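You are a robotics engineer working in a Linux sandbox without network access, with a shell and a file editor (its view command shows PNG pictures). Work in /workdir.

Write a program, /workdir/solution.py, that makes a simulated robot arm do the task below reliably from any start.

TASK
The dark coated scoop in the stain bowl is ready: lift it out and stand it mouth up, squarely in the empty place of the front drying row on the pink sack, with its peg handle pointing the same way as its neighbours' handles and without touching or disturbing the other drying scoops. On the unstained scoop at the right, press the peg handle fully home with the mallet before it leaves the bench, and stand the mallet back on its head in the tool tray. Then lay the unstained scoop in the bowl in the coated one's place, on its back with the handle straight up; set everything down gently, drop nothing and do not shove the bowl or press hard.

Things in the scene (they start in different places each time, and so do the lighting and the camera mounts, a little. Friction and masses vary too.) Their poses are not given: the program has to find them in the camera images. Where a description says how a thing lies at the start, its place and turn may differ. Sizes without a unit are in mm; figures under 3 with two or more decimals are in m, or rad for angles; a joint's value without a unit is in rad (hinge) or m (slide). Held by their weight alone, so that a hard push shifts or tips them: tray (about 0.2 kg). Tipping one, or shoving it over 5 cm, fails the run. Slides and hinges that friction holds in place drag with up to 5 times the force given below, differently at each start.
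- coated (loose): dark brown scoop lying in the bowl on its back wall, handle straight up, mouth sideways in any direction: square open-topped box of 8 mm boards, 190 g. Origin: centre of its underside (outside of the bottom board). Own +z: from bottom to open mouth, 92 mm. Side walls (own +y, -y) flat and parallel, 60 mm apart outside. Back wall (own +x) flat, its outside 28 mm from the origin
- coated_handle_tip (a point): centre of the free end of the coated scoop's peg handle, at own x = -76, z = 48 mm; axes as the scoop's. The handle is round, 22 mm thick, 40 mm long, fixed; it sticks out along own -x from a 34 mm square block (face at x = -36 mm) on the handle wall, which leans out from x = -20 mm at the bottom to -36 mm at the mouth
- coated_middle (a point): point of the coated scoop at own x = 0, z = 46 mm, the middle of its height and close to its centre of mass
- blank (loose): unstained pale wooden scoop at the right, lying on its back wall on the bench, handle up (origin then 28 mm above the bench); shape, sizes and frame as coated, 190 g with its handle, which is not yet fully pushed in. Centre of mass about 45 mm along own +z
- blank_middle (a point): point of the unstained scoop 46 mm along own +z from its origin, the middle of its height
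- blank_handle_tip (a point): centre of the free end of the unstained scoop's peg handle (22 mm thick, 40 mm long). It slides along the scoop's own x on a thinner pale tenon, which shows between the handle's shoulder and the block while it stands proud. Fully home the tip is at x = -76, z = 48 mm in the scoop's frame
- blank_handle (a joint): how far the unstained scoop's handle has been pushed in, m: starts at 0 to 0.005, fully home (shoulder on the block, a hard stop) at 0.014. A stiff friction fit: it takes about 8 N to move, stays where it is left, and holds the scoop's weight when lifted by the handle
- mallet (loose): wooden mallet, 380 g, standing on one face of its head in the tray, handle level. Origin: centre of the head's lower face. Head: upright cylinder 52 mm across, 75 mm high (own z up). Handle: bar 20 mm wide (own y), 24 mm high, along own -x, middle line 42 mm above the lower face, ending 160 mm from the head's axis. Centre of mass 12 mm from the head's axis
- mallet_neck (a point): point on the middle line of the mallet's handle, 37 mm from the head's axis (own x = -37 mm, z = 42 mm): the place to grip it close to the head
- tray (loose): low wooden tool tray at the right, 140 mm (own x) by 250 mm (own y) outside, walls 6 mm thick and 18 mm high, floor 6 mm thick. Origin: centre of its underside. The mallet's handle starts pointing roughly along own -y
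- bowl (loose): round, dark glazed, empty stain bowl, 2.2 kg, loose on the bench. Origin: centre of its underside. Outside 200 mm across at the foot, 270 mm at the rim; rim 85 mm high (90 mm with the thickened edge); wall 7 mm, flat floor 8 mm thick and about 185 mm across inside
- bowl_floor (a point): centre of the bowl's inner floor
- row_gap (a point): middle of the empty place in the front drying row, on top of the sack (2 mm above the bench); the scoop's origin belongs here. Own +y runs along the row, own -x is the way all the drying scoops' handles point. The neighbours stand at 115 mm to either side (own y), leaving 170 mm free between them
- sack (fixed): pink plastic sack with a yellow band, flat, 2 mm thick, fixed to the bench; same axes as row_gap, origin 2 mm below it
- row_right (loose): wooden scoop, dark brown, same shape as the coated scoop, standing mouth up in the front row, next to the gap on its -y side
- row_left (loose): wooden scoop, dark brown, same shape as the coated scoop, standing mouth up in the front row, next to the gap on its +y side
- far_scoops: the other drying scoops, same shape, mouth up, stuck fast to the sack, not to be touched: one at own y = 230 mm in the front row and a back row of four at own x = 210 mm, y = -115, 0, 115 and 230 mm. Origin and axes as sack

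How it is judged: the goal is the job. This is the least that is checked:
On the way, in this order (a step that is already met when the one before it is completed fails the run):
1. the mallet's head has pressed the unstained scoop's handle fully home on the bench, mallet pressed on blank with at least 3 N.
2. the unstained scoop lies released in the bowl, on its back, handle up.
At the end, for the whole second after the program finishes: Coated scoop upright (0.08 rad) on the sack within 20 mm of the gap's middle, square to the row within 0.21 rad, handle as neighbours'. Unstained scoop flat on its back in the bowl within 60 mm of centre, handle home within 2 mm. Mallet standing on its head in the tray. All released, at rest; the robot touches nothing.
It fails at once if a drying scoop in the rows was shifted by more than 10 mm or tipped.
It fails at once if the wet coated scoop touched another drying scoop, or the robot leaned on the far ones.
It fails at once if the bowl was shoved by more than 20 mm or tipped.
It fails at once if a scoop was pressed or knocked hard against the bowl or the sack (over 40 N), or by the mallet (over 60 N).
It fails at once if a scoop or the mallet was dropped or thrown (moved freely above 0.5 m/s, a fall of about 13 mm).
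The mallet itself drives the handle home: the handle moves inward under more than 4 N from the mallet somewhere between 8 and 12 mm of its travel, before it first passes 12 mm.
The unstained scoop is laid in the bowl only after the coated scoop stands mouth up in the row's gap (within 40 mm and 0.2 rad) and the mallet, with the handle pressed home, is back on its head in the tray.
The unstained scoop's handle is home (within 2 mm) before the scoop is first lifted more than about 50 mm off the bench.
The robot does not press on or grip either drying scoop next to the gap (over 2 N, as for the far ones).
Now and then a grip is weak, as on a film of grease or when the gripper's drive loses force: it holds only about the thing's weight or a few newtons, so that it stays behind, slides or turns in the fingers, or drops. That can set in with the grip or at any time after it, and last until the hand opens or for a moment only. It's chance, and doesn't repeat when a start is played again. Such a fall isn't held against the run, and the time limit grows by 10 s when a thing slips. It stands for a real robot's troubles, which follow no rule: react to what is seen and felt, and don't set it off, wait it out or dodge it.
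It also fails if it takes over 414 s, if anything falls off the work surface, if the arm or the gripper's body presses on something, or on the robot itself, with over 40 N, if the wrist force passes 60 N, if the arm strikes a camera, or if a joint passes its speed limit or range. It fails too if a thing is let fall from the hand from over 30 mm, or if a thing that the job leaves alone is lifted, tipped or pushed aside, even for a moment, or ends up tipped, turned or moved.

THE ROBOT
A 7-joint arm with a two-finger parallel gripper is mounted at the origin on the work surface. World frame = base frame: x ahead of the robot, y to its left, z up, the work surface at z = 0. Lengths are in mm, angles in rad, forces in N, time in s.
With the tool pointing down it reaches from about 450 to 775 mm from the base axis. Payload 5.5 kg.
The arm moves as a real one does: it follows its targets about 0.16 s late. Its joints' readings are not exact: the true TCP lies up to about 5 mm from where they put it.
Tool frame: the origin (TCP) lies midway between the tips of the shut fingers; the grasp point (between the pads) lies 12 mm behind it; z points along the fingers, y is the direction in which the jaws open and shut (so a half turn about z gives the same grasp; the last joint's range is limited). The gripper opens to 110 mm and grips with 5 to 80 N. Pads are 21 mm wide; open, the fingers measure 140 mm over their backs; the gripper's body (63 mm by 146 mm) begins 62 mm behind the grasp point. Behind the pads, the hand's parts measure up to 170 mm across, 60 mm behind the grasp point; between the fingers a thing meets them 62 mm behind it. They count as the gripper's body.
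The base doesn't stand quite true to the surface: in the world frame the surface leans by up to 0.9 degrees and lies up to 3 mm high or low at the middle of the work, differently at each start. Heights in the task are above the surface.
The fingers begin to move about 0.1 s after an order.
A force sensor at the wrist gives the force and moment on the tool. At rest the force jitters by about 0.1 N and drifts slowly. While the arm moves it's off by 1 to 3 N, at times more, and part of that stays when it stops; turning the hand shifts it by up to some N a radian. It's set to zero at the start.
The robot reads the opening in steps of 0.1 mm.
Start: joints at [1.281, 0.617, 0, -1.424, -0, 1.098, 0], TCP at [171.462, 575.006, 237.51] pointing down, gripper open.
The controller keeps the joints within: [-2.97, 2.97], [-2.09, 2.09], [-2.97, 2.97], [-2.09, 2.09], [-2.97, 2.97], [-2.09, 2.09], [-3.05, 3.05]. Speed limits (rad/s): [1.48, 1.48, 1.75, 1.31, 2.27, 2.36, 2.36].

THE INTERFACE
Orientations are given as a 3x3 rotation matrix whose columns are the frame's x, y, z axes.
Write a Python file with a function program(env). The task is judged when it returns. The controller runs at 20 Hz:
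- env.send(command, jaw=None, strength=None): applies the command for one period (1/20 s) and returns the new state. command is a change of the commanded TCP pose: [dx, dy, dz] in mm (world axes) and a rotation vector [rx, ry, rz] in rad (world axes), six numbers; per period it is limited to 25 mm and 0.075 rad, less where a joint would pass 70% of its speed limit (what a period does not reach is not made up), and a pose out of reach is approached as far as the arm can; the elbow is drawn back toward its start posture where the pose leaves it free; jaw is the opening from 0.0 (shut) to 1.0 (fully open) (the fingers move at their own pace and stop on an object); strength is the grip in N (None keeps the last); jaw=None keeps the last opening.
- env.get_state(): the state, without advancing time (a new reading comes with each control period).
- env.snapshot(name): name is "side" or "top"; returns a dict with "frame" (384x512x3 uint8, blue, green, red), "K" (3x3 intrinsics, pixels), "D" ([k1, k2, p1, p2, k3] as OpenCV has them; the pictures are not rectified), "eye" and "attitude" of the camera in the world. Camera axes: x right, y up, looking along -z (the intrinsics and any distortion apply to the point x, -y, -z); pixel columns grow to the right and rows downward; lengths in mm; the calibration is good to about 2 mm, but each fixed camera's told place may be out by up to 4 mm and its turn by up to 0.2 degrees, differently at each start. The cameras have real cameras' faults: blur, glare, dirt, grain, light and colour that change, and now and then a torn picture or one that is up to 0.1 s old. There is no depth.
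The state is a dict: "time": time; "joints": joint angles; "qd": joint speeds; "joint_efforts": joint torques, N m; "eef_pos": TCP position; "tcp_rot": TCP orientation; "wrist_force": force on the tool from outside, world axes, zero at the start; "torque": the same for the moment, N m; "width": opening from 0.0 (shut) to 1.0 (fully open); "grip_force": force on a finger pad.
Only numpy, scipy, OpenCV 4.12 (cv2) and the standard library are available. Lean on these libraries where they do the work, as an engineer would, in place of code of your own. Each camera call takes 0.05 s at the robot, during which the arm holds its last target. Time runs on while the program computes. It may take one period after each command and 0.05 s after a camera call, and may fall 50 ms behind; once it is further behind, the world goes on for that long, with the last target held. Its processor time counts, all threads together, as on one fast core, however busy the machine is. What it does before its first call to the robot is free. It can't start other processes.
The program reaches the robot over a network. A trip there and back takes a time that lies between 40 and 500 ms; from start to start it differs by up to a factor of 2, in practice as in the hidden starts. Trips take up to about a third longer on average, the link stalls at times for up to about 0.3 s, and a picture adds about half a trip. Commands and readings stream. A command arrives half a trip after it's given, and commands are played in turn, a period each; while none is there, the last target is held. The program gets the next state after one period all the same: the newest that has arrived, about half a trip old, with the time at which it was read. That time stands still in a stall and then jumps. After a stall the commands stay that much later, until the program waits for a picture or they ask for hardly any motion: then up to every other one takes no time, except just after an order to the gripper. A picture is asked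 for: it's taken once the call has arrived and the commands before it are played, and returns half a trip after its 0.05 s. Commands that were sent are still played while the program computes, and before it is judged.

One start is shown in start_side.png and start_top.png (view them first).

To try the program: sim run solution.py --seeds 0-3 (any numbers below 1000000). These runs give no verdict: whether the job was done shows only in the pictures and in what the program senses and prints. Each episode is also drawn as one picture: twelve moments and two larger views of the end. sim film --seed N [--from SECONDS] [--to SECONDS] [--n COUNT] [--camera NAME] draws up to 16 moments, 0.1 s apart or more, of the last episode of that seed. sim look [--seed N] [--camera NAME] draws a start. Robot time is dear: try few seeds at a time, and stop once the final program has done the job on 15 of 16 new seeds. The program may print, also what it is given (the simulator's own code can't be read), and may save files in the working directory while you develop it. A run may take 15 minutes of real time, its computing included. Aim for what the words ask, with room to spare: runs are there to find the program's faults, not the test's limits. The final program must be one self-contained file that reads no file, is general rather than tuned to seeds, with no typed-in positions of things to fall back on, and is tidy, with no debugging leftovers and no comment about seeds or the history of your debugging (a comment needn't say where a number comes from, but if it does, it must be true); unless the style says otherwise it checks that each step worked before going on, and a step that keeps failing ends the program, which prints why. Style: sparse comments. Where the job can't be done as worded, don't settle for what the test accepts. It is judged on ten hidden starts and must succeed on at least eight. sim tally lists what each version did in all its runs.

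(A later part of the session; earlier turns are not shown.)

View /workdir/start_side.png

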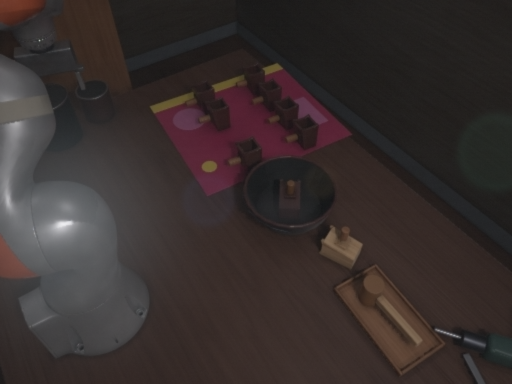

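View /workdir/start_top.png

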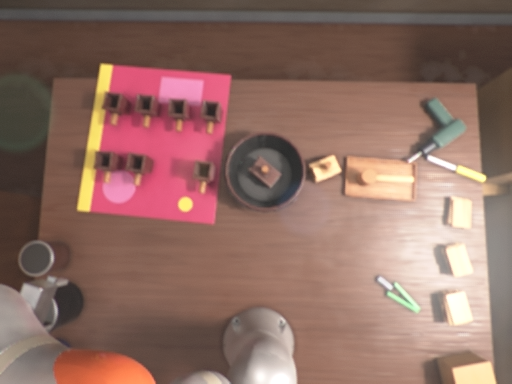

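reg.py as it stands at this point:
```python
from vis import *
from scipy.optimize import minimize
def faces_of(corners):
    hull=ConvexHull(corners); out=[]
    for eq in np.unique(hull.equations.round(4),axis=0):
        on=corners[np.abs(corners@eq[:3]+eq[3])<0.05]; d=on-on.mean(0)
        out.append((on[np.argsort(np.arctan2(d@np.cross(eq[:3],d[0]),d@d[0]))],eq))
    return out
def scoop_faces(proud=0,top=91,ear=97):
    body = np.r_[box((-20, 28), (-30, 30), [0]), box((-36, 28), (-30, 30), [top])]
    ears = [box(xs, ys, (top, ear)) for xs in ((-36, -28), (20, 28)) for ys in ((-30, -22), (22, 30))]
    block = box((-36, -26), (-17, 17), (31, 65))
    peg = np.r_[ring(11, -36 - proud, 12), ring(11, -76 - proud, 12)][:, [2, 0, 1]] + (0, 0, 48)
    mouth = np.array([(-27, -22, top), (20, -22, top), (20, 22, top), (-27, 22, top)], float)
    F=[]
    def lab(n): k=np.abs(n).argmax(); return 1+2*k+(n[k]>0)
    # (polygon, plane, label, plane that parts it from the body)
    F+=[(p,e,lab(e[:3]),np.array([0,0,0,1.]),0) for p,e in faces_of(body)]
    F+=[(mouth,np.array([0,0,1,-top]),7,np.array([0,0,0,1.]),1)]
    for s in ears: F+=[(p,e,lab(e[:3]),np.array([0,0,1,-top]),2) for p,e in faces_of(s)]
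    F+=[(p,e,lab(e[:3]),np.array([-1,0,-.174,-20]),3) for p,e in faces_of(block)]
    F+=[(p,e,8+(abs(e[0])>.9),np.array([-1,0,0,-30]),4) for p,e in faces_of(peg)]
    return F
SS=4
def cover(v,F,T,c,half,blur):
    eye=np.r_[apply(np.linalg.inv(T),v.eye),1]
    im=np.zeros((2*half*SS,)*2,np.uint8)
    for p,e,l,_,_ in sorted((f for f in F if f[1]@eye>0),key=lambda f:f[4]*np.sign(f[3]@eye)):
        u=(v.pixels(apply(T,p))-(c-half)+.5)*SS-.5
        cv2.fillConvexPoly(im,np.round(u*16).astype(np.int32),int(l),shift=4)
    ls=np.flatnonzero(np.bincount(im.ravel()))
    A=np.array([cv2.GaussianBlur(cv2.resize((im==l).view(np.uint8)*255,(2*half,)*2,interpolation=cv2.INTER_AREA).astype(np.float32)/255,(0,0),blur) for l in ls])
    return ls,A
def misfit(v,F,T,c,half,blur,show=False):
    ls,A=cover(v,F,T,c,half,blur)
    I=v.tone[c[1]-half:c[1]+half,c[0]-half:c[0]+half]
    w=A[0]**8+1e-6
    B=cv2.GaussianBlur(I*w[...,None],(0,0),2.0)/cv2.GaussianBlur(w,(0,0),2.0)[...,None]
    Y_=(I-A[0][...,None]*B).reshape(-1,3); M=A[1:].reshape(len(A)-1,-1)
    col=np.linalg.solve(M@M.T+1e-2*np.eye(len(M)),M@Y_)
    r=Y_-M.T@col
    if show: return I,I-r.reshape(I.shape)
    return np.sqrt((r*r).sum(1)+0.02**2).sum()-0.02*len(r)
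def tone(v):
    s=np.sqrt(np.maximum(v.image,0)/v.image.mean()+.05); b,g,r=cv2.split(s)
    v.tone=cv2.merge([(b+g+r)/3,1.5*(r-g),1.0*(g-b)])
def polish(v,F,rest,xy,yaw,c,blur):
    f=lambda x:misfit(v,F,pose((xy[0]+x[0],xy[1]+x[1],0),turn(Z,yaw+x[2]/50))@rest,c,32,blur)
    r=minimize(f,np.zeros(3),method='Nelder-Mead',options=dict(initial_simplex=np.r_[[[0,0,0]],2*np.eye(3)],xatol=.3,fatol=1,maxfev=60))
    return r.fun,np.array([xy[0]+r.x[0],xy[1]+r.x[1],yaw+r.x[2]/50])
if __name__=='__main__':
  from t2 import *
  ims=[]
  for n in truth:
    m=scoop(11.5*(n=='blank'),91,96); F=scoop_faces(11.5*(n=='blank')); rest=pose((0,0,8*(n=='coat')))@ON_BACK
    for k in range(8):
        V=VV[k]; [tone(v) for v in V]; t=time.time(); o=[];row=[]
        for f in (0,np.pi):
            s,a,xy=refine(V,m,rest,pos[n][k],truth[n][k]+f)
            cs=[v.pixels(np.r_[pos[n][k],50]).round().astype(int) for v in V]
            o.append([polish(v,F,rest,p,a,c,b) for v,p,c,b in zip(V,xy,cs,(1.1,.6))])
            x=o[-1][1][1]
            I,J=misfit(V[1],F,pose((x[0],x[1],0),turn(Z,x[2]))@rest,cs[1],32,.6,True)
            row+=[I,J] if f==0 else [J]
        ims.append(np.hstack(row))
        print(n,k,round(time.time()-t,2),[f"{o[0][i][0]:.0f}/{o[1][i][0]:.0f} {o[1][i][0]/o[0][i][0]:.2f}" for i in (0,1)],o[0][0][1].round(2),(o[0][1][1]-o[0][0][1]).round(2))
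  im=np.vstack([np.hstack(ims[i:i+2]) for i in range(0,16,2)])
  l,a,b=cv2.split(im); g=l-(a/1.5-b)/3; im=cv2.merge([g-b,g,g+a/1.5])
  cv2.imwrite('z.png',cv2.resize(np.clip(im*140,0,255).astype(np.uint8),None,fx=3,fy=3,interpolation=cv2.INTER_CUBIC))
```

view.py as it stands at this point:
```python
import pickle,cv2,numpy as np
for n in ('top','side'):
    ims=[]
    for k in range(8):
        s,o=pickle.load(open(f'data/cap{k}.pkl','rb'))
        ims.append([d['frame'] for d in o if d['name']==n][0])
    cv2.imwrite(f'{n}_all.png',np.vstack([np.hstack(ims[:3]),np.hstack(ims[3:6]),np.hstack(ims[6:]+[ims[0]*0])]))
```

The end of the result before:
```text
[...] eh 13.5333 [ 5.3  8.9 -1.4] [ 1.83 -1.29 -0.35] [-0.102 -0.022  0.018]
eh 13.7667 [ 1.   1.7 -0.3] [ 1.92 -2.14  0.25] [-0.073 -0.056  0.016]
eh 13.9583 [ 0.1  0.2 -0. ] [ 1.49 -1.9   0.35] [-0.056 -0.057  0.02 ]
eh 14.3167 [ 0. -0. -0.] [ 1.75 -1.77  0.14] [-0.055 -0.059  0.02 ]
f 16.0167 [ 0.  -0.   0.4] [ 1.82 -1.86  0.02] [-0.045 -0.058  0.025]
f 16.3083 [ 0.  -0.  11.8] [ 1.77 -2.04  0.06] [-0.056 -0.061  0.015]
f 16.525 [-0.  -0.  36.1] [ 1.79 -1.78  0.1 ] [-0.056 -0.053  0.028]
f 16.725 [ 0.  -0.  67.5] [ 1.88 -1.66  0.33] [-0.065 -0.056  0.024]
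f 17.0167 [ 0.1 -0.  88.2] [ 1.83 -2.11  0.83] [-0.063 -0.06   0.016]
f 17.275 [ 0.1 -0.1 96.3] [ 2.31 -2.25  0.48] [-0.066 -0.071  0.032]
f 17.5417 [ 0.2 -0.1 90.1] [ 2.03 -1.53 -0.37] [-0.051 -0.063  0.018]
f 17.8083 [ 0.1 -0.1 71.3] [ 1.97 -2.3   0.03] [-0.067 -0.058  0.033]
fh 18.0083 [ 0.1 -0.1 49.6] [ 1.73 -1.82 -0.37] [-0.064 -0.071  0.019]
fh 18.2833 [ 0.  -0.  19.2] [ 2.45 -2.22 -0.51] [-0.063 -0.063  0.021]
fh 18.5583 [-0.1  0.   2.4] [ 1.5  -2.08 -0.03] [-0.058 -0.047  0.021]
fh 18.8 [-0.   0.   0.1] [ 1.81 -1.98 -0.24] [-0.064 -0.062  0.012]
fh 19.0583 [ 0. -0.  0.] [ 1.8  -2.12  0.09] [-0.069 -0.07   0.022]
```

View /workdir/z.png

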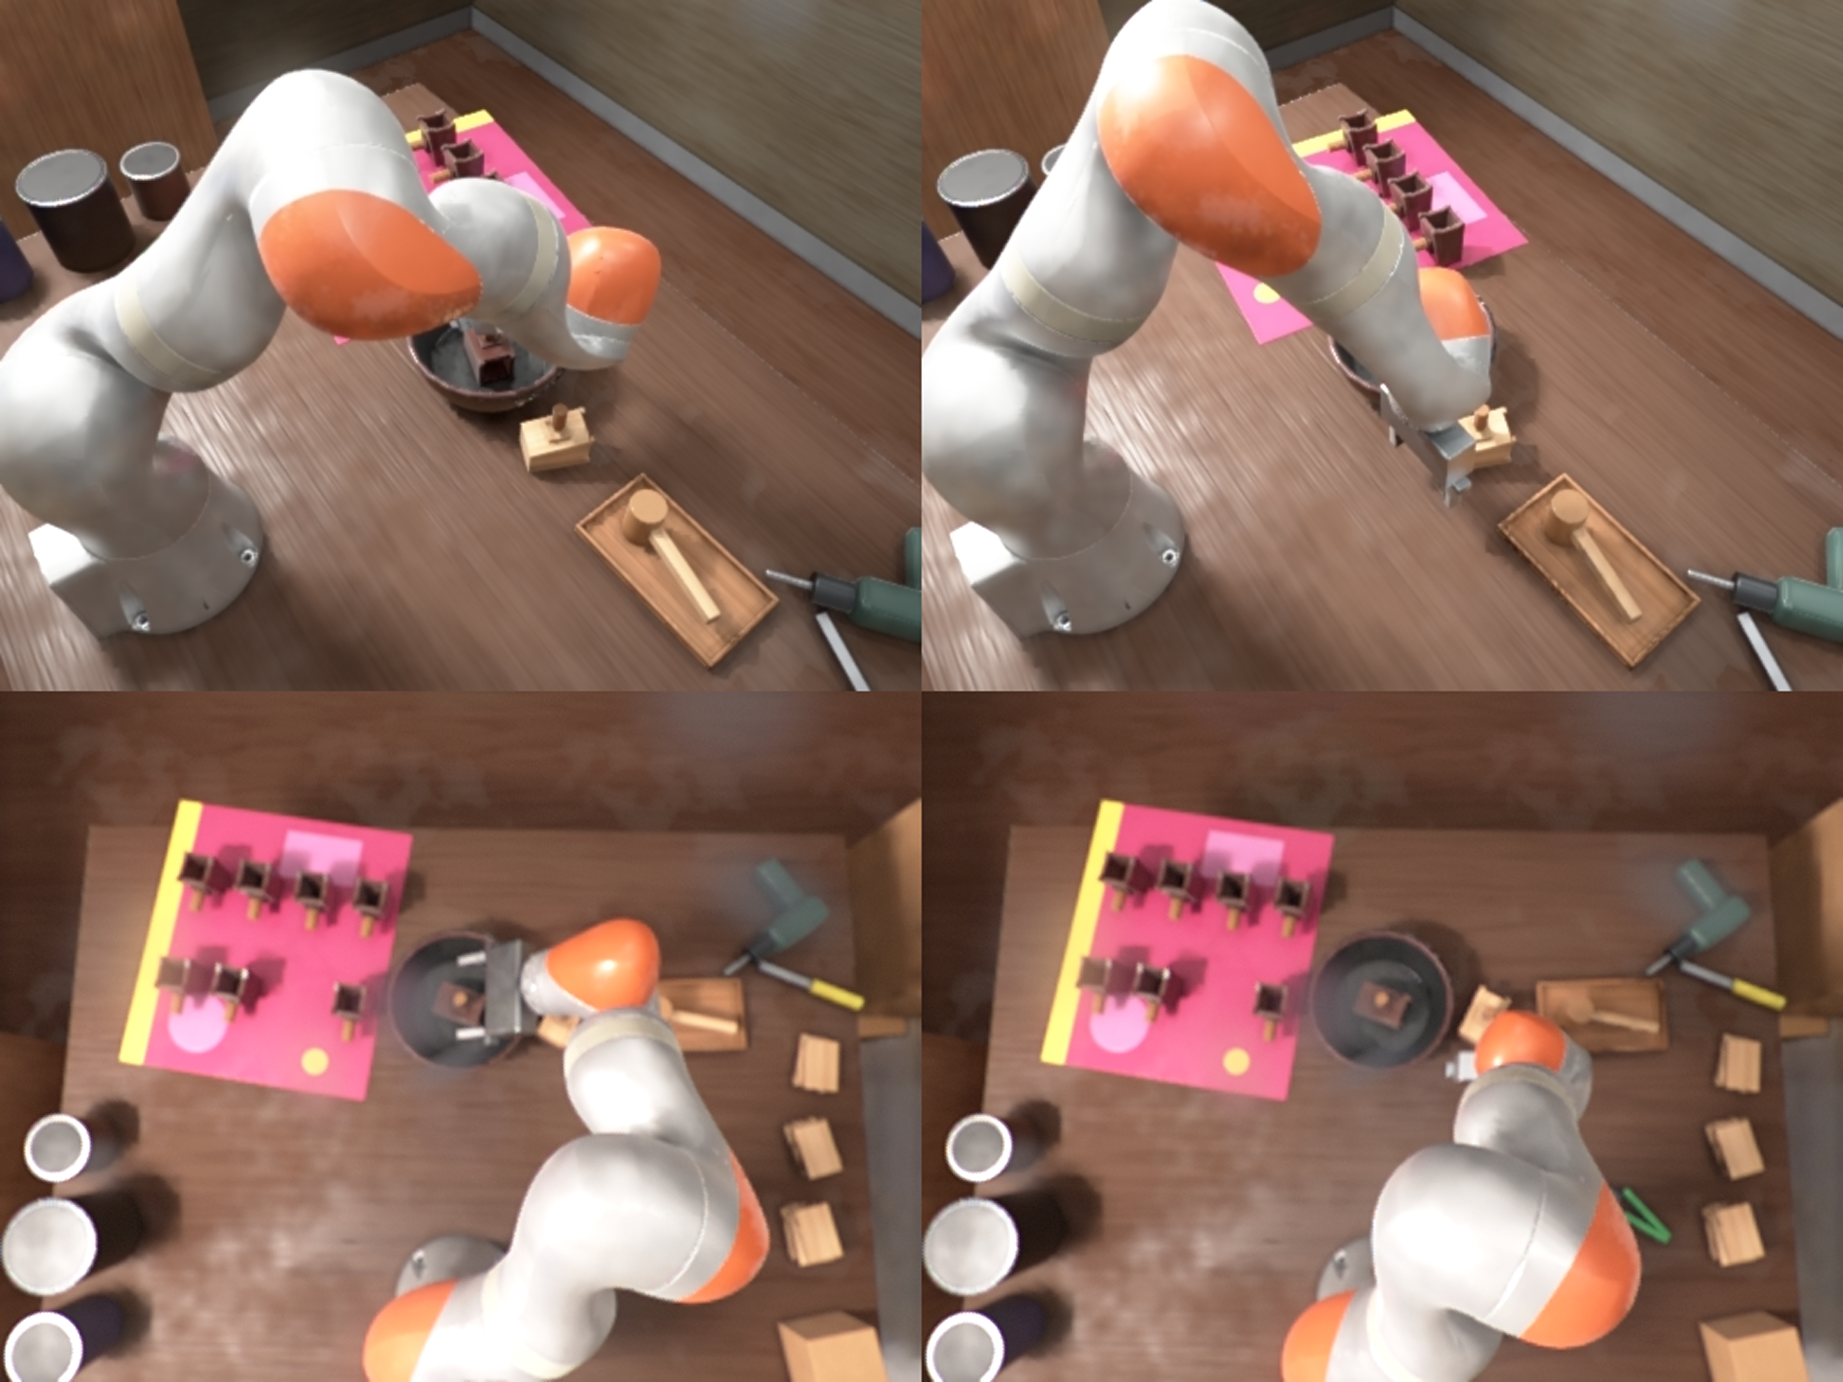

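```bash
cd /workdir; cat > solution.py <<'E'
"""Stand the coated scoop in the drying row, press the blank's handle home, lay the blank in the bowl.

Lengths are in mm, angles in rad, forces in N. A pose is a 4x4 matrix.
"""
from collections import namedtuple

import cv2
import numpy as np
from scipy.optimize import minimize
from scipy.spatial import ConvexHull
from scipy.spatial.transform import Rotation

cv2.setNumThreads(1)
X, Y, Z = np.eye(3)
PERIOD = 0.05
TRIES = 8


class Failure(Exception):
    """The job cannot go on."""


class Setback(Exception):
    """A step went wrong; it can be tried again after another look."""


# ---------------------------------------------------------------- geometry

def turn(axis, angle=1.0):
    return Rotation.from_rotvec(np.asarray(axis, float) * angle).as_matrix()


def pose(position=(0, 0, 0), rotation=np.eye(3)):
    T = np.eye(4)
    T[:3, :3], T[:3, 3] = rotation, position
    return T


def flat(xy, yaw=0.0, z=0.0):
    return pose((xy[0], xy[1], z), turn(Z, yaw))


def raised(T, dz):
    return pose((0, 0, dz)) @ T


def apply(T, points):
    return np.asarray(points, float) @ T[:3, :3].T + T[:3, 3]


def local(T, points):
    return (np.asarray(points, float) - T[:3, 3]) @ T[:3, :3]


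def twist(a, b):
    """Shift and rotation vector that take pose a to pose b."""
    return b[:3, 3] - a[:3, 3], Rotation.from_matrix(b[:3, :3] @ a[:3, :3].T).as_rotvec()


def apart(a, b):
    return np.linalg.norm(a[:2, 3] - b[:2, 3])


def wrap(angle):
    return (angle + np.pi) % (2 * np.pi) - np.pi


def circle(n):
    return np.arange(n) * 2 * np.pi / n


def box(xs, ys, zs):
    return np.array([(x, y, z) for x in xs for y in ys for z in zs], float)


def ring(radius, z, n=16):
    return np.c_[radius * np.cos(circle(n)), radius * np.sin(circle(n)), np.full(n, z)]


def rectangle(xs, ys, z):
    return box(xs, ys, [z])[[0, 1, 3, 2]]


def grid(centre, half, step):
    xs, ys = (c + np.arange(-h, h + step / 2, step) for c, h in zip(centre, np.broadcast_to(half, 2)))
    return np.stack(np.meshgrid(xs, ys, [0.0], indexing="ij"), -1)[:, :, 0]


def faces_of(corners):
    """(polygon, plane) for each face of a convex solid."""
    faces = []
    for plane in np.unique(ConvexHull(corners).equations.round(5), axis=0):
        on = corners[np.abs(corners @ plane[:3] + plane[3]) < 0.02]
        d = on - on.mean(0)
        faces.append((on[np.argsort(np.arctan2(d @ np.cross(plane[:3], d[0]), d @ d[0]))], plane))
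    return faces


# ---------------------------------------------------------------- models of the things

class Shape:
    """Convex solids and line loops, sampled along their edges."""

    def __init__(self, solids, loops=(), spacing=4.0):
        edges = [(a, b, X, Y) for loop in loops for a, b in zip(loop, np.roll(loop, -1, 0))]
        self.solids, self.planes, self.faces = solids, [], []
        for corners in solids:
            hull = ConvexHull(corners)
            self.planes.append(np.unique(hull.equations.round(5), axis=0))
            for i, others in enumerate(hull.neighbors):
                for k, j in enumerate(others):
                    n1, n2 = hull.equations[[i, j], :3]
                    if i < j and n1 @ n2 < 0.999:
                        edges.append((*corners[np.delete(hull.simplices[i], k)], n1, n2))
        rows = []
        for a, b, n1, n2 in edges:
            n = max(1, round(np.linalg.norm(b - a) / spacing))
            rows += [(a + (i + 0.5) / n * (b - a), (b - a) / n, n1, n2) for i in range(n)]
        self.points, self.spans, self.n1, self.n2 = np.moveaxis(np.array(rows), 1, 0)
        self.sharp = np.sum(self.n1 * self.n2, 1) < 0.7

    def visible(self, eye):
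        """Indices of the edge samples seen from eye, and which of them lie on an outline."""
        rays = eye - self.points
        outline = np.sum(rays * self.n1, 1) * np.sum(rays * self.n2, 1) < 0
        seen = np.flatnonzero(self.sharp | outline)
        for planes in self.planes:
            rate = planes[:, :3] @ rays[seen].T + 1e-9
            t = -(planes[:, :3] @ self.points[seen].T + planes[:, 3:] + 0.3) / rate
            seen = seen[np.where(rate < 0, t, 0).max(0) >= np.where(rate > 0, t, np.inf).min(0)]
        return seen, outline[seen]

    def rest(self, down, middle):
        """Pose lying on z = 0 with the own direction `down` downward and `middle` over the origin."""
        R = Rotation.align_vectors([-Z], [down])[0].as_matrix()
        x, y, _ = R @ middle
        return pose((-x, -y, -(np.vstack(self.solids) @ R[2]).min()), R)


Face = namedtuple("Face", "polygon plane shade layer outward")


def scoop_shape(proud=0.0):
    body = np.r_[box((-20, 28), (-30, 30), [0]), box((-36, 28), (-30, 30), [91])]
    ears = [box(xs, ys, (90, 97)) for xs in ((-36, -28), (20, 28)) for ys in ((-30, -22), (22, 30))]
    block = box((-36, -25), (-17, 17), (31, 65))
    peg = np.r_[ring(11, -36 - proud, 12), ring(11, -76 - proud, 12)][:, [2, 0, 1]] + (0, 0, 48)
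    mouth = rectangle((-27, 20), (-22, 22), 91)
    shape = Shape([body, block, peg] + ears, [mouth])
    shape.faces.append(Face(mouth, np.r_[Z, -91], 7, 1, Z))
    for solid, layer, outward in [(body, 0, Z), (block, 3, -X), (peg, 4, -X)] + [(e, 2, Z) for e in ears]:
        for polygon, plane in faces_of(solid):
            k = np.abs(plane[:3]).argmax()
            shade = 8 + (k == 0) if solid is peg else 1 + 2 * k + (plane[k] > 0)
            shape.faces.append(Face(polygon, plane, int(shade), layer, outward))
    return shape


Grasp = namedtuple("Grasp", "tool width cost")
Kind = namedtuple("Kind", "shape middle rests grasps weight firm light")


def grasp_pair(point, along, across, width, cost=0.0):
    """Both half turns of a grasp, as TCP poses in the thing's frame."""
    return [Grasp(pose(point + 12 * along, np.c_[np.cross(y, along), y, along]), width, cost)
            for y in (across, -across)]


def scoop_kind():
    shape, middle = scoop_shape(), np.array([-3.0, 0, 46])
    downs = dict(back=X, upright=-Z, left=Y, right=-Y, mouth=Z,
                 heel=np.array([-37.0, 0, -56]), lip=np.array([-38.0, 0, 40]))
    grasps = []
    for angle in circle(24):
        along = turn(Y, angle) @ X
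        if along[0] < 0.9:
            behind = ((middle - np.vstack(shape.solids)) @ along).max()
            grasps += grasp_pair(middle - max(behind - 45, 0) * along, along, Y, 60)
    peg = np.array([-60.0, 0, 48])
    for angle in np.radians([0, -30, 30, -45, 45, -60, 60, -90, 90]):
        grasps += grasp_pair(peg, turn(Z, angle) @ X, Z, 22, 10 * abs(angle))
    grasps += grasp_pair(peg, X, Y, 22, 2)
    rests = {name: shape.rest(down, middle) for name, down in downs.items()}
    return Kind(shape, middle, rests, grasps, weight=1.9, firm=30, light=9)


def mallet_kind():
    shape = Shape([np.r_[ring(26, 0), ring(26, 75)], box((-160, -24), (-10, 10), (30, 54))])
    middle = np.array([0, 0, 37.5])
    downs = dict(head=-Z, left=np.array([-0.1, 1, 0]), right=np.array([-0.1, -1, 0]))
    rests = {name: shape.rest(down, middle) for name, down in downs.items()}
    grasps = grasp_pair(np.array([-2.0, 0, 44]), -Z, Y, 52)
    return Kind(shape, middle, rests, grasps, weight=3.7, firm=50, light=14)


SCOOP, MALLET = scoop_kind(), mallet_kind()
PEG_SHAPES = {proud: scoop_shape(proud) for proud in (0, 4, 8, 12)}
BLANK = SCOOP._replace(shape=PEG_SHAPES[12])
PEG_TIP = np.array([-76.0, 0, 48])
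TRAY = Shape([box((-70, 70), (-125, 125), (0, 18))], [rectangle((-64, 64), (-119, 119), 18)], 8)
BOWL = Shape([], [ring(127, 87, 48), ring(138, 85, 48), ring(93, 8, 36)], 16)
ROW_SLOTS = box([0], (-115, 115, 230), [0]).tolist() + box([210], (-115, 0, 115, 230), [0]).tolist()


# ---------------------------------------------------------------- vision

class View:
    """A few pictures from one camera, merged, rectified and prepared for matching."""

    def __init__(self, shots, blur):
        K, D = np.array(shots[0]["K"], float), np.array(shots[0]["D"], float)
        self.eye, self.blur = np.array(shots[0]["eye"], float), blur
        self.projection = K @ np.diag([1, -1, -1]) @ np.array(shots[0]["attitude"]).T
        frames = np.array([s["frame"] for s in shots], np.float32)
        frames /= frames.mean((1, 2, 3), keepdims=True) + 1e-3
        maps = cv2.initUndistortRectifyMap(K, D, None, K, frames.shape[2:0:-1], cv2.CV_32FC1)
        self.image = cv2.remap(np.median(frames, 0), *maps, cv2.INTER_CUBIC, borderMode=cv2.BORDER_REPLICATE)
        b, g, r = cv2.split(np.sqrt(np.maximum(self.image, 0) + 0.05))
        self.tone = cv2.merge([(b + g + r) / 3, 1.5 * (r - g), g - b])

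        # Edge direction as a double-angle vector, so that contrast and its sign do not matter.
        smooth = cv2.GaussianBlur(self.tone, (0, 0), 0.6)
        gx, gy = (cv2.Scharr(smooth, -1, *d, scale=1 / 32) for d in ((1, 0), (0, 1)))
        xx, yy, xy = (gx * gx).sum(2), (gy * gy).sum(2), (gx * gy).sum(2)
        energy = xx + yy + max(0.007 ** 2, 4 * np.median(xx + yy))
        scale = np.sqrt(energy * cv2.GaussianBlur(energy, (0, 0), 2))
        self.edges = cv2.merge([(yy - xx) / scale, -2 * xy / scale])
        self.wide_edges = cv2.GaussianBlur(self.edges, (0, 0), 0.9)

    def pixels(self, points):
        h = (points - self.eye) @ self.projection.T
        return h[..., :2] / h[..., 2:]

    def match(self, shape, T, shifts, coarse=False):
        """How well the shape's edges agree with the picture's at pose T plus each shift."""
        flat_shifts = shifts.reshape(-1, 3)
        centre = flat_shifts.mean(0)
        seen, outline = (a[::3 if coarse else 1] for a in shape.visible(local(T, self.eye - centre)))
        points = apply(T, shape.points[seen])
        d = self.pixels(points + centre + shape.spans[seen] @ T[:3, :3].T) - self.pixels(points + centre)
        weight = np.linalg.norm(d, axis=1) * np.where(outline, 1, 0.7)
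        angle = 2 * np.arctan2(d[:, 1], d[:, 0])
        template = np.c_[np.cos(angle), np.sin(angle)] * (weight / weight.sum())[:, None]
        a, b = (np.float32(p @ self.projection.T) for p in (flat_shifts, points - self.eye))
        u, v, w = (a[:, k, None] + b[:, k] for k in range(3))
        found = cv2.remap(self.wide_edges if coarse else self.edges, u / w, v / w, cv2.INTER_LINEAR)
        return (found.reshape(len(a), -1) @ np.float32(template.ravel())).reshape(shifts.shape[:-1])

    def misfit(self, shape, T, centre, half=34, fine=4):
        """What stays unexplained around `centre` when each face is painted in its best-fitting colour."""
        size = 2 * half
        corner = np.clip(self.pixels(centre).astype(int) - half, 0, np.array(self.tone.shape[1::-1]) - size)
        eye = local(T, self.eye)
        labels = np.zeros((size * fine,) * 2, np.uint8)
        facing = [f for f in shape.faces if f.plane[:3] @ eye + f.plane[3] > 0]
        for face in sorted(facing, key=lambda f: f.layer * np.sign(f.outward @ (eye - f.polygon[0]))):
            outline = (self.pixels(apply(T, face.polygon)) - corner + 0.5) * fine - 0.5
            cv2.fillConvexPoly(labels, np.int32(np.round(outline * 16)), face.shade, shift=4)
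        cover = np.array([
            cv2.GaussianBlur(cv2.resize(np.float32(labels == k), (size, size), interpolation=cv2.INTER_AREA),
                             (0, 0), self.blur) for k in range(10)])[..., None]
        patch = self.tone[corner[1]:corner[1] + size, corner[0]:corner[0] + size]
        free = cover[0] ** 8 + 1e-6
        backdrop = cv2.GaussianBlur(patch * free, (0, 0), 2) / cv2.GaussianBlur(free, (0, 0), 2)[..., None]
        rest, A = (patch - cover[0] * backdrop).reshape(-1, 3), cover[1:].reshape(9, -1)
        rest = rest - A.T @ np.linalg.solve(A @ A.T + 0.01 * np.eye(9), A @ rest)
        return float(np.sum(np.sqrt(np.sum(rest ** 2, 1) + 0.02 ** 2) - 0.02))


class Fit(namedtuple("Fit", "score name rest yaw spots")):
    """A thing lying in a named way. The cameras disagree a little, so each has its own spot for it."""

    def seen_by(self, camera):
        return pose(self.spots[camera], turn(Z, self.yaw)) @ self.rest

    @property
    def spot(self):
        return 0.65 * self.spots[0] + 0.35 * self.spots[1]

    @property
    def pose(self):
        return pose(self.spot, turn(Z, self.yaw)) @ self.rest


def score_map(views, shape, T, spots):
    top, side = (view.match(shape, T, spots, coarse=True) for view in views)
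    return (top + cv2.dilate(side, np.ones((3, 3), np.uint8))) / 2


def refine(views, shape, fit, swing=0.12):
    for half, step, span in ((9, 1.5, swing), (2, 0.5, swing / 4)):
        areas = [(grid((0, 0), half, step) + spot).reshape(-1, 3) for spot in fit.spots]
        tried = []
        for yaw in np.unique(fit.yaw + np.linspace(-span, span, 7)):
            scores = [v.match(shape, flat((0, 0), yaw) @ fit.rest, a) for v, a in zip(views, areas)]
            tried.append(fit._replace(score=np.mean([s.max() for s in scores]), yaw=yaw,
                                      spots=[a[s.argmax()] for a, s in zip(areas, scores)]))
        fit = max(tried, key=lambda f: f.score)
    return fit


def search(views, shape, rests, spots, allowed=True, turns=36, keep=5):
    """The best edge matches over the rests, the spots and a full turn, best first."""
    names, yaws = list(rests), circle(turns)
    scores = np.array([[np.where(allowed, score_map(views, shape, flat((0, 0), yaw) @ rests[name], spots), -1)
                        for yaw in yaws] for name in names])
    fits = []
    for _ in range(keep):
        n, k, i, j = np.unravel_index(scores.argmax(), scores.shape)
        fit = Fit(0, names[n], rests[names[n]], yaws[k], [spots[i, j]] * 2)
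        fits.append(refine(views, shape, fit, 0.12 if turns > 1 else 0))
        near = np.linalg.norm(spots - spots[i, j], axis=2) < 20
        scores[n][(np.cos(yaws - yaws[k]) > 0.85)[:, None, None] & near] = -1
    return sorted(fits, key=lambda f: -f.score)


def polish(views, shape, fit, centre):
    """Fit the shape's faces to each picture; returns the misfit and the improved fit."""
    results = []
    for view, spot in zip(views, fit.spots):
        def cost(x):
            return view.misfit(shape, flat(spot[:2] + x[:2], fit.yaw + x[2] / 50, spot[2]) @ fit.rest, centre)
        options = dict(initial_simplex=np.r_[np.zeros((1, 3)), 2 * np.eye(3)], xatol=0.4, fatol=1, maxfev=45)
        results.append(minimize(cost, np.zeros(3), method="Nelder-Mead", options=options))
    return sum(r.fun for r in results), fit._replace(
        yaw=fit.yaw + np.average([r.x[2] for r in results], weights=(1, 2)) / 50,
        spots=[spot + np.r_[r.x[:2], 0] for spot, r in zip(fit.spots, results)])


def choose(views, shape, fits):
    """Edges alone hardly tell a scoop's mouth from its bottom, so its faces decide among rival fits."""
    best = fits[0]
    if not shape.faces:
        return best
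    rivals = [f for f in fits if f.score > 0.75 * best.score and np.linalg.norm(f.spot - best.spot) < 45]
    if not any(f.name == best.name and np.cos(f.yaw - best.yaw) < -0.9 for f in rivals):
        rivals.append(refine(views, shape, best._replace(yaw=best.yaw + np.pi)))
    return min((polish(views, shape, f, best.spot + 50 * Z) for f in rivals), key=lambda r: r[0])[1]


def find_row(views, bench):
    """Pose of the gap, from the pattern of the seven drying scoops on the pink sack."""
    uv = np.float32(views[0].pixels(bench))
    b, g, r = cv2.split(cv2.remap(cv2.GaussianBlur(views[0].image, (0, 0), 2), uv, None, cv2.INTER_LINEAR))
    pink = (np.minimum(r, b) - g > 0.08 * r) & (r > 1.25 * g)
    if not pink.any():
        raise Setback("the sack is not to be seen")
    step = 5
    spots = grid(np.median(bench[pink], 0), 320, step) + 2 * Z
    singles = [score_map(views, SCOOP.shape, flat((0, 0), yaw), spots) for yaw in circle(24)]
    tried = []
    for k, yaw in enumerate(circle(240)):
        single = singles[round(k / 10) % 24]
        total = sum(cv2.warpAffine(single, np.array([[1, 0, -dy], [0, 1, -dx]]), single.shape[::-1])
                    for dx, dy, _ in apply(flat((0, 0), yaw), ROW_SLOTS) / step)
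        tried.append((total.max(), yaw, spots.reshape(-1, 3)[total.argmax()]))
    _, yaw, origin = max(tried, key=lambda t: t[0])
    fits = [refine(views, SCOOP.shape, Fit(0, "upright", pose(), yaw, [slot] * 2), 0)
            for slot in apply(flat(origin, yaw, 2), ROW_SLOTS)]
    if np.mean([f.score for f in fits]) < 0.28:
        raise Setback("the drying rows are not to be seen")
    seen = np.array([f.spot for f in fits])
    R = Rotation.align_vectors(seen - seen.mean(0), ROW_SLOTS - np.mean(ROW_SLOTS, 0))[0].as_matrix()
    return pose(seen[:2].mean(0), R)


def peg_standing_proud(views, fit):
    return min(PEG_SHAPES, key=lambda proud: polish(views, PEG_SHAPES[proud], fit, fit.spot + 50 * Z)[0])


# ---------------------------------------------------------------- the arm

SHOULDER, UPPER_ARM, FOREARM, HAND = 360.0, 420.0, 400.0, 283.5
JOINT_SPEEDS = np.array([1.48, 1.48, 1.75, 1.31, 2.27, 2.36, 2.36])
JOINT_ROOM = np.array([2.6, 1.9, 1.0, 2.07, 1.8, 1.95, 2.65])
FULL_OPENING = 110.0
DOWN = np.diag([-1.0, 1, -1])


def joints_for(T):
    """Joint angles for a TCP pose with the elbow straight up, or None where the wrist cannot get there."""
    x, y, z = T[:3, 3] - HAND * T[:3, 2] - SHOULDER * Z
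    bend = (x * x + y * y + z * z - UPPER_ARM ** 2 - FOREARM ** 2) / (2 * UPPER_ARM * FOREARM)
    if abs(bend) > 0.92:
        return None
    q1, q4 = np.arctan2(y, x), -np.arccos(bend)
    q2 = np.arctan2(np.hypot(x, y), z) + np.arctan2(FOREARM * np.sin(q4), UPPER_ARM + FOREARM * bend)
    W = (turn(Z, q1) @ turn(Y, q2 - q4)).T @ T[:3, :3]
    q5, q6, q7 = np.arctan2(W[1, 2], W[0, 2]), np.arccos(np.clip(W[2, 2], -1, 1)), np.arctan2(W[2, 1], -W[2, 0])
    return np.array([q1, q2, 0, q4, q5, q6, q7])


def reachable(T):
    q = joints_for(T)
    return q is not None and (np.abs(q) < JOINT_ROOM).all() and q[5] > 0.2


def coordinates(T):
    """Radius, bearing, height, lean (two numbers) and roll of a TCP pose; the roll follows the last joint."""
    x, y, z = T[:3, 3]
    axis = np.cross(-Z, T[:3, 2])
    lean = axis / np.sinc(np.arccos(np.clip(-T[2, 2], -1, 1)) / np.pi)
    level = turn(lean).T @ T[:3, :3] @ DOWN
    roll, q = np.arctan2(level[1, 0], level[0, 0]), joints_for(T)
    expected = np.arctan2(y, x) if q is None else q[0] - q[6] - q[4] * np.cos(q[5])
    return np.array([np.hypot(x, y), np.arctan2(y, x), z, lean[0], lean[1], expected + wrap(roll - expected)])


def pose_at(c):
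    return pose((c[0] * np.cos(c[1]), c[0] * np.sin(c[1]), c[2]), turn((c[3], c[4], 0)) @ turn(Z, c[5]) @ DOWN)


def sweep(a, b, fractions):
    """Poses on the way from a to b, going round the base."""
    ca, cb = coordinates(a), coordinates(b)
    return [pose_at(ca + f * (cb - ca)) for f in fractions]


def opening_for(grasp):
    return grasp.width + 32


def hand_points(opening):
    """Points on the fingers, the gripper's body and the wrist, in the tool frame."""
    inner, outer = opening / 2, opening / 2 + 15
    fingers = box((-11, 11), (-outer, -inner, inner, outer), (0, -25, -50))
    wide = max(73, outer + 15)
    body = box((-32, 0, 32), np.linspace(-wide, wide, 7), np.arange(-72, -150, -11))
    return np.vstack([fingers, body] + [ring(65, z, 12) for z in (-170, -220, -280)])


class Arm:
    def __init__(self, env):
        self.env, self.state = env, env.get_state()
        self.home = self.target = self.measured
        self.jaw, self.held = FULL_OPENING, None

    @property
    def measured(self):
        return pose(self.state["eef_pos"], self.state["tcp_rot"])

    @property
    def width(self):
        return self.state["width"] * FULL_OPENING

    @property
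    def push(self):
        return self.state["wrist_force"][2]

    def step(self, T=None, strength=None):
        T = self.target if T is None else T
        self.state = self.env.send(np.concatenate(twist(self.target, T)), self.jaw / FULL_OPENING, strength)
        self.target = T
        if self.held is not None and self.width < self.held - 8:
            self.held = None
            raise Setback("it slipped out of the fingers")

    def wait(self, seconds):
        """Hold still; returns the upward force felt."""
        felt = []
        for _ in range(round(seconds / PERIOD)):
            self.step()
            felt.append(self.push)
        return np.median(felt[-5:])

    def move(self, goal, speed=250.0):
        probes = sweep(self.target, goal, np.linspace(0, 1, 13))
        angles = [joints_for(T) for T in probes]
        if any(q is None for q in angles):
            raise Setback("the way is out of reach")
        shift, rotation = (np.linalg.norm(v) for v in twist(*probes[6:8]))
        pace = max(np.max(np.abs(wrap(np.diff(angles, axis=0))) / (0.5 * JOINT_SPEEDS)), shift / speed, rotation)
        u = np.linspace(0, 1, int(max(1.5 * 12 * pace, 0.4) / PERIOD) + 2)[1:]
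        for T in sweep(self.target, goal, u * u * (3 - 2 * u)):
            self.step(T)

    def settle(self):
        """Wait for the arm to arrive, and make up for what the controller left out."""
        for _ in range(3):
            for _ in range(50):
                self.step()
                shift, rotation = (np.linalg.norm(v) for v in twist(self.measured, self.target))
                if shift < 0.5 and rotation < 0.004:
                    return
            goal, self.target = self.target, self.measured
            self.move(goal, 60)
        raise Failure("the arm does not get to where it is sent")

    def travel(self, goal, height):
        """Up, across at the given TCP height, and down."""
        height = max(height, self.target[2, 3], goal[2, 3])
        for T in (raised(self.target, height - self.target[2, 3]), raised(goal, height - goal[2, 3]), goal):
            if not np.allclose(T, self.target, atol=1e-3):
                self.move(T)

    def set_jaw(self, opening, speed=45.0, strength=None):
        for self.jaw in np.linspace(self.jaw, opening, int(abs(opening - self.jaw) / speed / PERIOD) + 2)[1:]:
            self.step(strength=strength)

    def grip(self, grasp, strength):
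        for _ in range(3):
            self.set_jaw(grasp.width - 6, strength=strength)
            self.jaw = 0.0
            self.wait(1.0)
            if abs(self.width - grasp.width) > 3:
                raise Setback(f"the fingers closed to {self.width:.1f} mm, not {grasp.width} mm")
            if self.state["grip_force"] > 0.5 * strength:
                self.held = self.width
                return
            self.release(grasp.width + 20)
        raise Setback("the grip stays weak")

    def release(self, opening):
        self.held, self.jaw = None, max(self.jaw, self.width - 2)
        self.set_jaw(opening)
        self.wait(0.3)

    def withdraw(self, distance=70):
        self.move(self.target @ pose((0, 0, -distance)), 120)

    def touch_down(self, expected, strength, slack=11.0):
        """Lower the held thing until it rests on something; returns the TCP height of the touch, if any.

        The arm is stiff and its readings come late, so the grip is eased: the thing slides in the
        fingers before it is pressed hard.
        """
        self.step(strength=strength)
        self.settle()
        hanging = self.wait(0.4)
        while self.target[2, 3] > expected - slack:
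            speed = np.interp(self.target[2, 3] - expected, (6, 14), (3, 9))
            self.step(raised(self.target, -speed * PERIOD))
            if self.push - hanging > 1.5:
                height = self.measured[2, 3]
                if self.wait(0.9) - hanging > 1.2:
                    return height
        self.wait(0.9)
        return None


# ---------------------------------------------------------------- the job

class Job:
    def __init__(self, env):
        self.env, self.arm = env, Arm(env)
        self.things = {}

    def note(self, text):
        print(f"{self.arm.state['time']:6.1f} s  {text}")

    def look(self, frames=3):
        if apart(self.arm.target, self.arm.home) > 1:
            self.arm.travel(self.arm.home, 0)
            self.arm.wait(0.3)
        self.views = [View([self.env.snapshot(name) for _ in range(frames)], blur)
                      for name, blur in (("top", 1.1), ("side", 0.6))]

    def floor(self, points):
        """Height of the level surface under each point."""
        in_bowl = np.linalg.norm(local(self.bowl, points)[..., :2], axis=-1) < 135
        in_tray = (np.abs(local(self.tray, points)[..., :2]) < (64, 119)).all(-1)
        on_sack = (np.abs(local(self.gap, points)[..., :2] - (75, 75)) < 240).all(-1)
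        return np.select([in_bowl, in_tray, on_sack], [8.0, 6.0, 2.0])

    def others(self, name):
        """Shapes and poses of everything that stands about, but for the named thing."""
        return ([(SCOOP.shape, self.gap @ pose(slot)) for slot in ROW_SLOTS]
                + [(kind.shape, fit.pose) for other, (kind, fit) in self.things.items() if other != name])

    def terrain(self, name, margin=7.0):
        """A function for the height of whatever lies within `margin` of each point."""
        step, origin = 2.0, np.array([0.0, -900])
        spots = grid(origin + (500, 900), (500, 900), step)
        radius = np.linalg.norm(spots[..., :2] - self.bowl[:2, 3], axis=-1)
        heights = np.float32(np.interp(radius, (92, 126, 141, 142), (8, 90, 90, 0)))
        for shape, T in self.others(name) + [(TRAY, self.tray)]:
            for solid in shape.solids:
                corners = apply(T, solid)
                patch = np.zeros_like(heights)
                outline = cv2.convexHull(np.int32((corners[:, :2] - origin)[:, ::-1] / step))
                np.maximum(heights, cv2.fillConvexPoly(patch, outline, corners[:, 2].max()), out=heights)
        heights = cv2.dilate(heights, cv2.getStructuringElement(cv2.MORPH_ELLIPSE, (int(margin) | 1,) * 2))

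        def height_at(points):
            i, j = np.clip(np.int32(np.round((points[:, :2] - origin) / step)), 0, np.array(heights.shape) - 1).T
            return heights[i, j]
        return height_at

    def find(self, name, kind, centre, half, rests=None, keep=5):
        spots = grid(centre, half, 5)
        spots[..., 2] = self.floor(spots)
        allowed = np.ones(spots.shape[:2], bool)
        for shape, T in self.others(name):
            allowed &= np.linalg.norm(spots[..., :2] - apply(T, shape.solids[0].mean(0))[:2], axis=-1) > 45
        fits = search(self.views, kind.shape, {r: kind.rests[r] for r in rests or kind.rests}, spots, allowed,
                      keep=keep)
        if fits[0].score < 0.36:
            raise Setback(f"the {name} is not to be seen")
        fit = choose(self.views, kind.shape, fits)
        self.things[name] = kind, fit
        self.note(f"{name}: {fit.name} at {fit.spot[:2].round()}, turned {wrap(fit.yaw):.2f}, match {fit.score:.2f}")
        return fit

    def survey(self):
        for _ in range(3):
            self.look(4)
            try:
                return self.find_everything()
            except Setback as why:
                self.note(why)
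        raise Failure("the scene cannot be made out")

    def find_everything(self):
        self.things = {}
        reach, right = ((560, 0), (260, 700)), ((520, -330), (280, 300))
        self.gap = find_row(self.views, grid(*reach, 10))
        bowl = search(self.views, BOWL, {"bowl": pose()}, grid(*reach, 5), turns=1, keep=2)[0]
        tray = search(self.views, TRAY, {"tray": pose()}, grid(*right, 5), keep=2)[0]
        if min(bowl.score, tray.score) < 0.4:
            raise Setback("the bowl or the tray is not to be seen")
        self.bowl, self.tray = bowl.pose, tray.pose
        self.find("coated scoop", SCOOP, bowl.spot, 60, ["back"], 3)
        self.find("mallet", MALLET, tray.spot, 110, ["head"], 3)
        self.find("blank scoop", BLANK, *right, ["back"])

    def find_again(self, name, near, slipped=False):
        kind = self.things[name][0]
        for half in (220, 320) if slipped else (60, 220, 320):
            self.look()
            try:
                return self.find(name, kind, near, half, keep=8)
            except Setback as why:
                self.note(why)
        raise Failure(f"the {name} is lost")

    def usable_grasps(self, kind, T, terrain, steepest=1.06):
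        """Merit, by index, of the grasps that the arm can make on a thing at pose T."""
        merits = {}
        for i, grasp in enumerate(kind.grasps):
            tool = T @ grasp.tool
            lean = np.arccos(np.clip(-tool[2, 2], -1, 1))
            if lean > steepest or abs(tool[2, 1]) > 0.25:
                continue
            points = apply(tool, hand_points(opening_for(grasp)))
            room = (points[:, 2] - terrain(points)).min()
            ways = tool, tool @ pose((0, 0, -70)), raised(tool, 60)
            if room > 4 and all(map(reachable, ways)):
                merits[i] = min(room, 15) - 8 * lean - grasp.cost - 2 * max(abs(joints_for(tool)[6]) - 1.5, 0)
        return merits

    def plan(self, name, goals, steepest):
        """First grasp and set-down pose of the shortest way to a goal, regrasping in the bowl if need be."""
        kind, fit = self.things[name]
        terrain = self.terrain(name)
        here = self.usable_grasps(kind, fit.pose, terrain)
        layer = [(T, self.usable_grasps(kind, T, terrain, steepest)) for T in goals]
        stops = None
        for _ in range(4):
            options = [(here[i] + merits[i] - np.linalg.norm(twist(fit.pose, T)[1]), i, T)
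                       for T, merits in layer for i in merits.keys() & here.keys()]
            if options:
                _, i, T = max(options, key=lambda o: o[0])
                return kind.grasps[i], T
            if stops is None:
                places = [self.bowl @ flat((0, 0), yaw, 8) @ pose((dx, 0, 0)) @ kind.rests[rest]
                          for rest in ("back", "upright") if rest in kind.rests
                          for yaw in circle(12) for dx in (-15, 0, 15)]
                stops = [(T, self.usable_grasps(kind, T, terrain)) for T in places]
            onward = {}
            for _, merits in layer:
                for i, merit in merits.items():
                    onward[i] = max(merit, onward.get(i, -np.inf))
            worth = [max((m + onward[i] for i, m in merits.items() if i in onward), default=None)
                     for _, merits in stops]
            layer = [(T, {i: m + w for i, m in merits.items()})
                     for (T, merits), w in zip(stops, worth) if w is not None]
        raise Failure(f"there is no way to take hold of the {name} as it lies")

    def pick(self, name, grasp):
        arm = self.arm
        kind, fit = self.things[name]
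        tool = fit.pose @ grasp.tool
        arm.jaw = opening_for(grasp)
        arm.travel(tool @ pose((0, 0, -70)), 200)
        arm.settle()
        arm.move(tool, 70)
        arm.settle()
        empty = arm.wait(0.3)
        arm.grip(grasp, kind.firm)
        arm.move(raised(tool, 12), 30)
        arm.settle()
        self.note(f"holding the {name}: {arm.width:.1f} mm, {empty - arm.wait(0.4):.1f} N")

    def carry(self, name, grasp, goal):
        """Bring the held thing to just above the goal, with room for it to have sagged in the fingers."""
        arm, sag = self.arm, 35
        kind, _ = self.things[name]
        route = [arm.target, goal @ grasp.tool]
        if apart(goal, self.gap) < 1 and apart(arm.target, self.gap) > 150:
            # Pass in front of the neighbours rather than over them.
            via = (coordinates(route[0]) + 2 * coordinates(route[1])) / 3
            x, y, _ = apply(self.gap, (-150, -60, 0))
            via[:2] = max(np.hypot(x, y), 430), np.arctan2(y, x)
            route.insert(1, pose_at(via))
        load = np.r_[local(grasp.tool, kind.shape.points), hand_points(grasp.width)]
        terrain, height = self.terrain(name), route[-1][2, 3]
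        for a, b in zip(route, route[1:]):
            for T in sweep(a, b, np.linspace(0, 1, 25)):
                points = apply(T, load)
                height = max(height, T[2, 3] + (terrain(points) - points[:, 2]).max())
        for T in route:
            arm.move(raised(T, height + sag - T[2, 3]), 180)
        arm.move(raised(route[-1], sag), 120)

    def put_down(self, name, grasp, goal):
        kind, _ = self.things[name]
        self.carry(name, grasp, goal)
        expected = (goal @ grasp.tool)[2, 3]
        touch = self.arm.touch_down(expected, kind.light)
        self.note("no touch felt" if touch is None else f"touched {touch - expected:+.1f} mm, {self.arm.push:.1f} N")
        self.arm.release(opening_for(grasp))
        self.arm.withdraw()

    def recover(self, name, why):
        """Clear the hand away after a setback and see where the thing is now."""
        arm = self.arm
        self.note(f"{name}: {why}")
        near = arm.measured[:3, 3]
        if arm.held is not None:
            raise Failure(f"stopped with the {name} in hand: {why}")
        if arm.width > 10:
            arm.release(min(arm.width + 30, FULL_OPENING))
        arm.withdraw()
        return self.find_again(name, near, slipped=True)

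    def bring(self, name, goals, arrived, steepest=1.06):
        for _ in range(TRIES):
            if arrived(self.things[name][1]):
                return
            grasp, goal = self.plan(name, goals, steepest)
            try:
                self.pick(name, grasp)
                self.put_down(name, grasp, goal)
                self.find_again(name, apply(goal, self.things[name][0].middle))
            except Setback as why:
                self.recover(name, why)
        if not arrived(self.things[name][1]):
            raise Failure(f"the {name} is not in its place after {TRIES} moves")

    def stand_coated_in_row(self):
        def arrived(fit):
            shift, rotation = twist(self.gap, fit.pose)
            self.note(f"{local(self.gap, fit.pose[:3, 3]).round(1)} {rotation.round(2)}")
            return np.linalg.norm(shift[:2]) < 13 and np.linalg.norm(rotation) < 0.13
        self.bring("coated scoop", [self.gap], arrived, steepest=0.3)

    def press(self, touch):
        """Push the peg in until the force climbs above its sliding friction: the shoulder is on the block."""
        arm = self.arm
        arm.step(strength=80)
        arm.wait(0.3)
        trace = []
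        while arm.target[2, 3] > touch - 20:
            depth = touch - arm.target[2, 3]
            arm.step(raised(arm.target, -PERIOD * (2 if depth < 7 else 0.35)))
            force = arm.push + MALLET.weight
            trace.append((touch - arm.measured[2, 3], force))
            drag = [f for d, f in trace if 4 < d < trace[-1][0] - 0.7]
            if force > 46 or (drag and force > np.median(drag) + 7):
                break
        self.note(f"pressed {trace[-1]} {np.median(drag or [0])} {arm.wait(1.0)}")

    def drive_handle_home(self):
        arm = self.arm
        stand = self.things["mallet"][1].pose
        grasp, _ = self.plan("mallet", [stand], 0.3)
        self.pick("mallet", grasp)
        blank = self.things["blank scoop"][1]
        on_peg = pose(apply(blank.pose, PEG_TIP) + 11.5 * Z, stand[:3, :3])
        self.carry("mallet", grasp, on_peg)
        expected = (on_peg @ grasp.tool)[2, 3]
        touch = arm.touch_down(expected, MALLET.light)
        self.note(f"peg touched {touch - expected:+.1f} mm")
        self.press(touch)
        arm.move(raised(arm.target, 20), 40)
        self.put_down("mallet", grasp, stand)
        self.find_again("mallet", stand[:3, 3])
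        blank = self.find("blank scoop", SCOOP, blank.spot, 60)
        self.note(f"proud {peg_standing_proud(self.views, blank)}")

    def lay_blank_in_bowl(self):
        def arrived(fit):
            return fit.name == "back" and np.linalg.norm(local(self.bowl, fit.spot)[:2]) < 25
        goals = [self.bowl @ flat((0, 0), yaw, 8) @ SCOOP.rests["back"] for yaw in circle(12)]
        self.bring("blank scoop", goals, arrived)


def program(env):
    job = Job(env)
    try:
        job.survey()
        job.stand_coated_in_row()
        job.drive_handle_home()
        job.lay_blank_in_bowl()
        job.note("done")
    except (Failure, Setback) as why:
        job.note(f"stopped: {why}")
E
cat > off.py <<'E'
import pickle,time,sys,numpy as np
import solution as S
class Env:
    def __init__(s,k): s.st,s.o=pickle.load(open(f'data/cap{k}.pkl','rb')); s.i={'top':0,'side':0}
    def get_state(s): return s.st
    def snapshot(s,n):
        L=[d for d in s.o if d['name']==n]; s.i[n]+=1; return L[s.i[n]%len(L)]
if __name__=='__main__':
  for k in range(8):
    j=S.Job(Env(k)); t=time.time(); j.survey(); print(k,'survey',round(time.time()-t,1),j.gap[:3,3].round(),np.arctan2(j.gap[1,0],j.gap[0,0]).round(3),j.bowl[:2,3].round(),'proud',S.peg_standing_proud(j.views,j.things['blank scoop'][1]))
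    t=time.time(); j.find('coated scoop',S.SCOOP,j.bowl[:3,3],60,keep=8); print('again',time.time()-t)
    for _ in range(4):
        t=time.time(); g,T=j.plan('coated scoop',[j.gap],.3); f=j.things['coated scoop'][1]
        print('   ',round(time.time()-t,1),g.width,g.tool[:3,2].round(2),S.joints_for(f.pose@g.tool).round(2),S.joints_for(T@g.tool).round(2))
        if T is j.gap: break
        j.things['coated scoop']=(S.SCOOP,S.Fit(1,'x',T,0,[np.zeros(3)]*2))
E
OMP_NUM_THREADS=1 python3 off.py
```

```text
   0.0 s  coated scoop: back at [563.   7.], turned -1.92, match 0.65
   0.0 s  mallet: head at [ 552. -368.], turned 1.38, match 0.93
   0.0 s  blank scoop: back at [ 540. -192.], turned -0.44, match 0.75
0 survey 6.9 [581. 330.   2.] -0.15 [563.  10.] proud 8
   0.0 s  coated scoop: back at [563.   7.], turned -1.92, match 0.65
again 1.6775236129760742
    0.9 22 [1. 0. 0.] [ 0.01  0.77  0.   -1.63 -0.    0.74  0.36] [ 0.04  0.77  0.   -1.63 -0.    0.75  0.04]
    0.6 60 [ 0.71  0.   -0.71] [-0.31  1.04  0.   -1.49  0.86  1.09 -2.48] [ 0.35  0.91  0.   -1.8  -1.3   0.81 -0.62]
    0.0 60 [ 0.  0. -1.] [-0.    0.85  0.   -1.6  -0.    0.7   1.04] [ 0.52  1.02  0.   -1.24 -0.    0.88  0.67]
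   0.0 s  coated scoop: back at [628.   8.], turned -1.75, match 0.61
   0.0 s  mallet: head at [ 618. -234.], turned 1.55, match 0.96
   0.0 s  blank scoop: back at [ 463. -370.], turned 1.39, match 0.78
1 survey 6.4 [568. 367.   2.] 0.131 [630.  10.] proud 8
   0.0 s  coated scoop: back at [628.   8.], turned -1.75, match 0.61
again 1.5448973178863525
    0.8 22 [1. 0. 0.] [ 0.01  0.88  0.   -1.4  -0.    0.86  0.19] [ 0.04  0.89  0.   -1.39 -0.    0.87  0.04]
    0.8 60 [ 0.71  0.   -0.71] [-0.27  1.14  0.   -1.25  0.83  1.17  0.79] [ 0.31  0.98  0.   -1.6  -1.22  0.83  2.35]
    0.1 60 [ 0.  0. -1.] [-0.    0.96  0.   -1.36 -0.    0.83  1.04] [ 0.58  1.03  0.   -1.21 -0.    0.9   0.44]
   0.0 s  coated scoop: back at [647.   6.], turned 2.93, match 0.60
   0.0 s  mallet: head at [ 662. -252.], turned 0.82, match 0.85
   0.0 s  blank scoop: back at [ 485. -180.], turned 0.15, match 0.70
2 survey 6.8 [559. 333.   2.] -0.122 [650.  10.] proud 8
   0.0 s  coated scoop: back at [647.   6.], turned 2.93, match 0.60
again 1.5095696449279785
    0.8 22 [1. 0. 0.] [ 0.01  0.91  0.   -1.33  0.    0.9  -1.35] [-0.    0.92  0.   -1.31  0.    0.91 -0.  ]
    0.5 60 [ 0.71  0.   -0.71] [ 0.3   1.19  0.   -1.14 -0.8   1.23 -0.83] [-0.27  1.15  0.   -1.18  0.82  1.21 -2.3 ]
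    0.0 60 [ 0.  0. -1.] [ 0.04  0.98  0.   -1.31  0.    0.85 -1.53] [ 0.54  0.99  0.   -1.31 -0.    0.84  0.66]
   0.0 s  coated scoop: back at [453. -71.], turned -1.18, match 0.75
   0.0 s  mallet: head at [ 617. -299.], turned 1.53, match 0.94
   0.0 s  blank scoop: back at [ 383. -331.], turned -2.68, match 0.72
3 survey 6.5 [489. 237.   2.] 0.028 [457. -69.] proud 4
   0.0 s  coated scoop: back at [453. -71.], turned -1.18, match 0.75
again 1.3298258781433105
Traceback (most recent call last):
  File "/workdir/off.py", line 13, in <module>
    t=time.time(); g,T=j.plan('coated scoop',[j.gap],.3); f=j.things['coated scoop'][1]
                       ~~~~~~^^^^^^^^^^^^^^^^^^^^^^^^^^^
  File "/workdir/solution.py", line 677, in plan
    raise Failure(f"there is no way to take hold of the {name} as it lies")
solution.Failure: there is no way to take hold of the coated scoop as it lies
```

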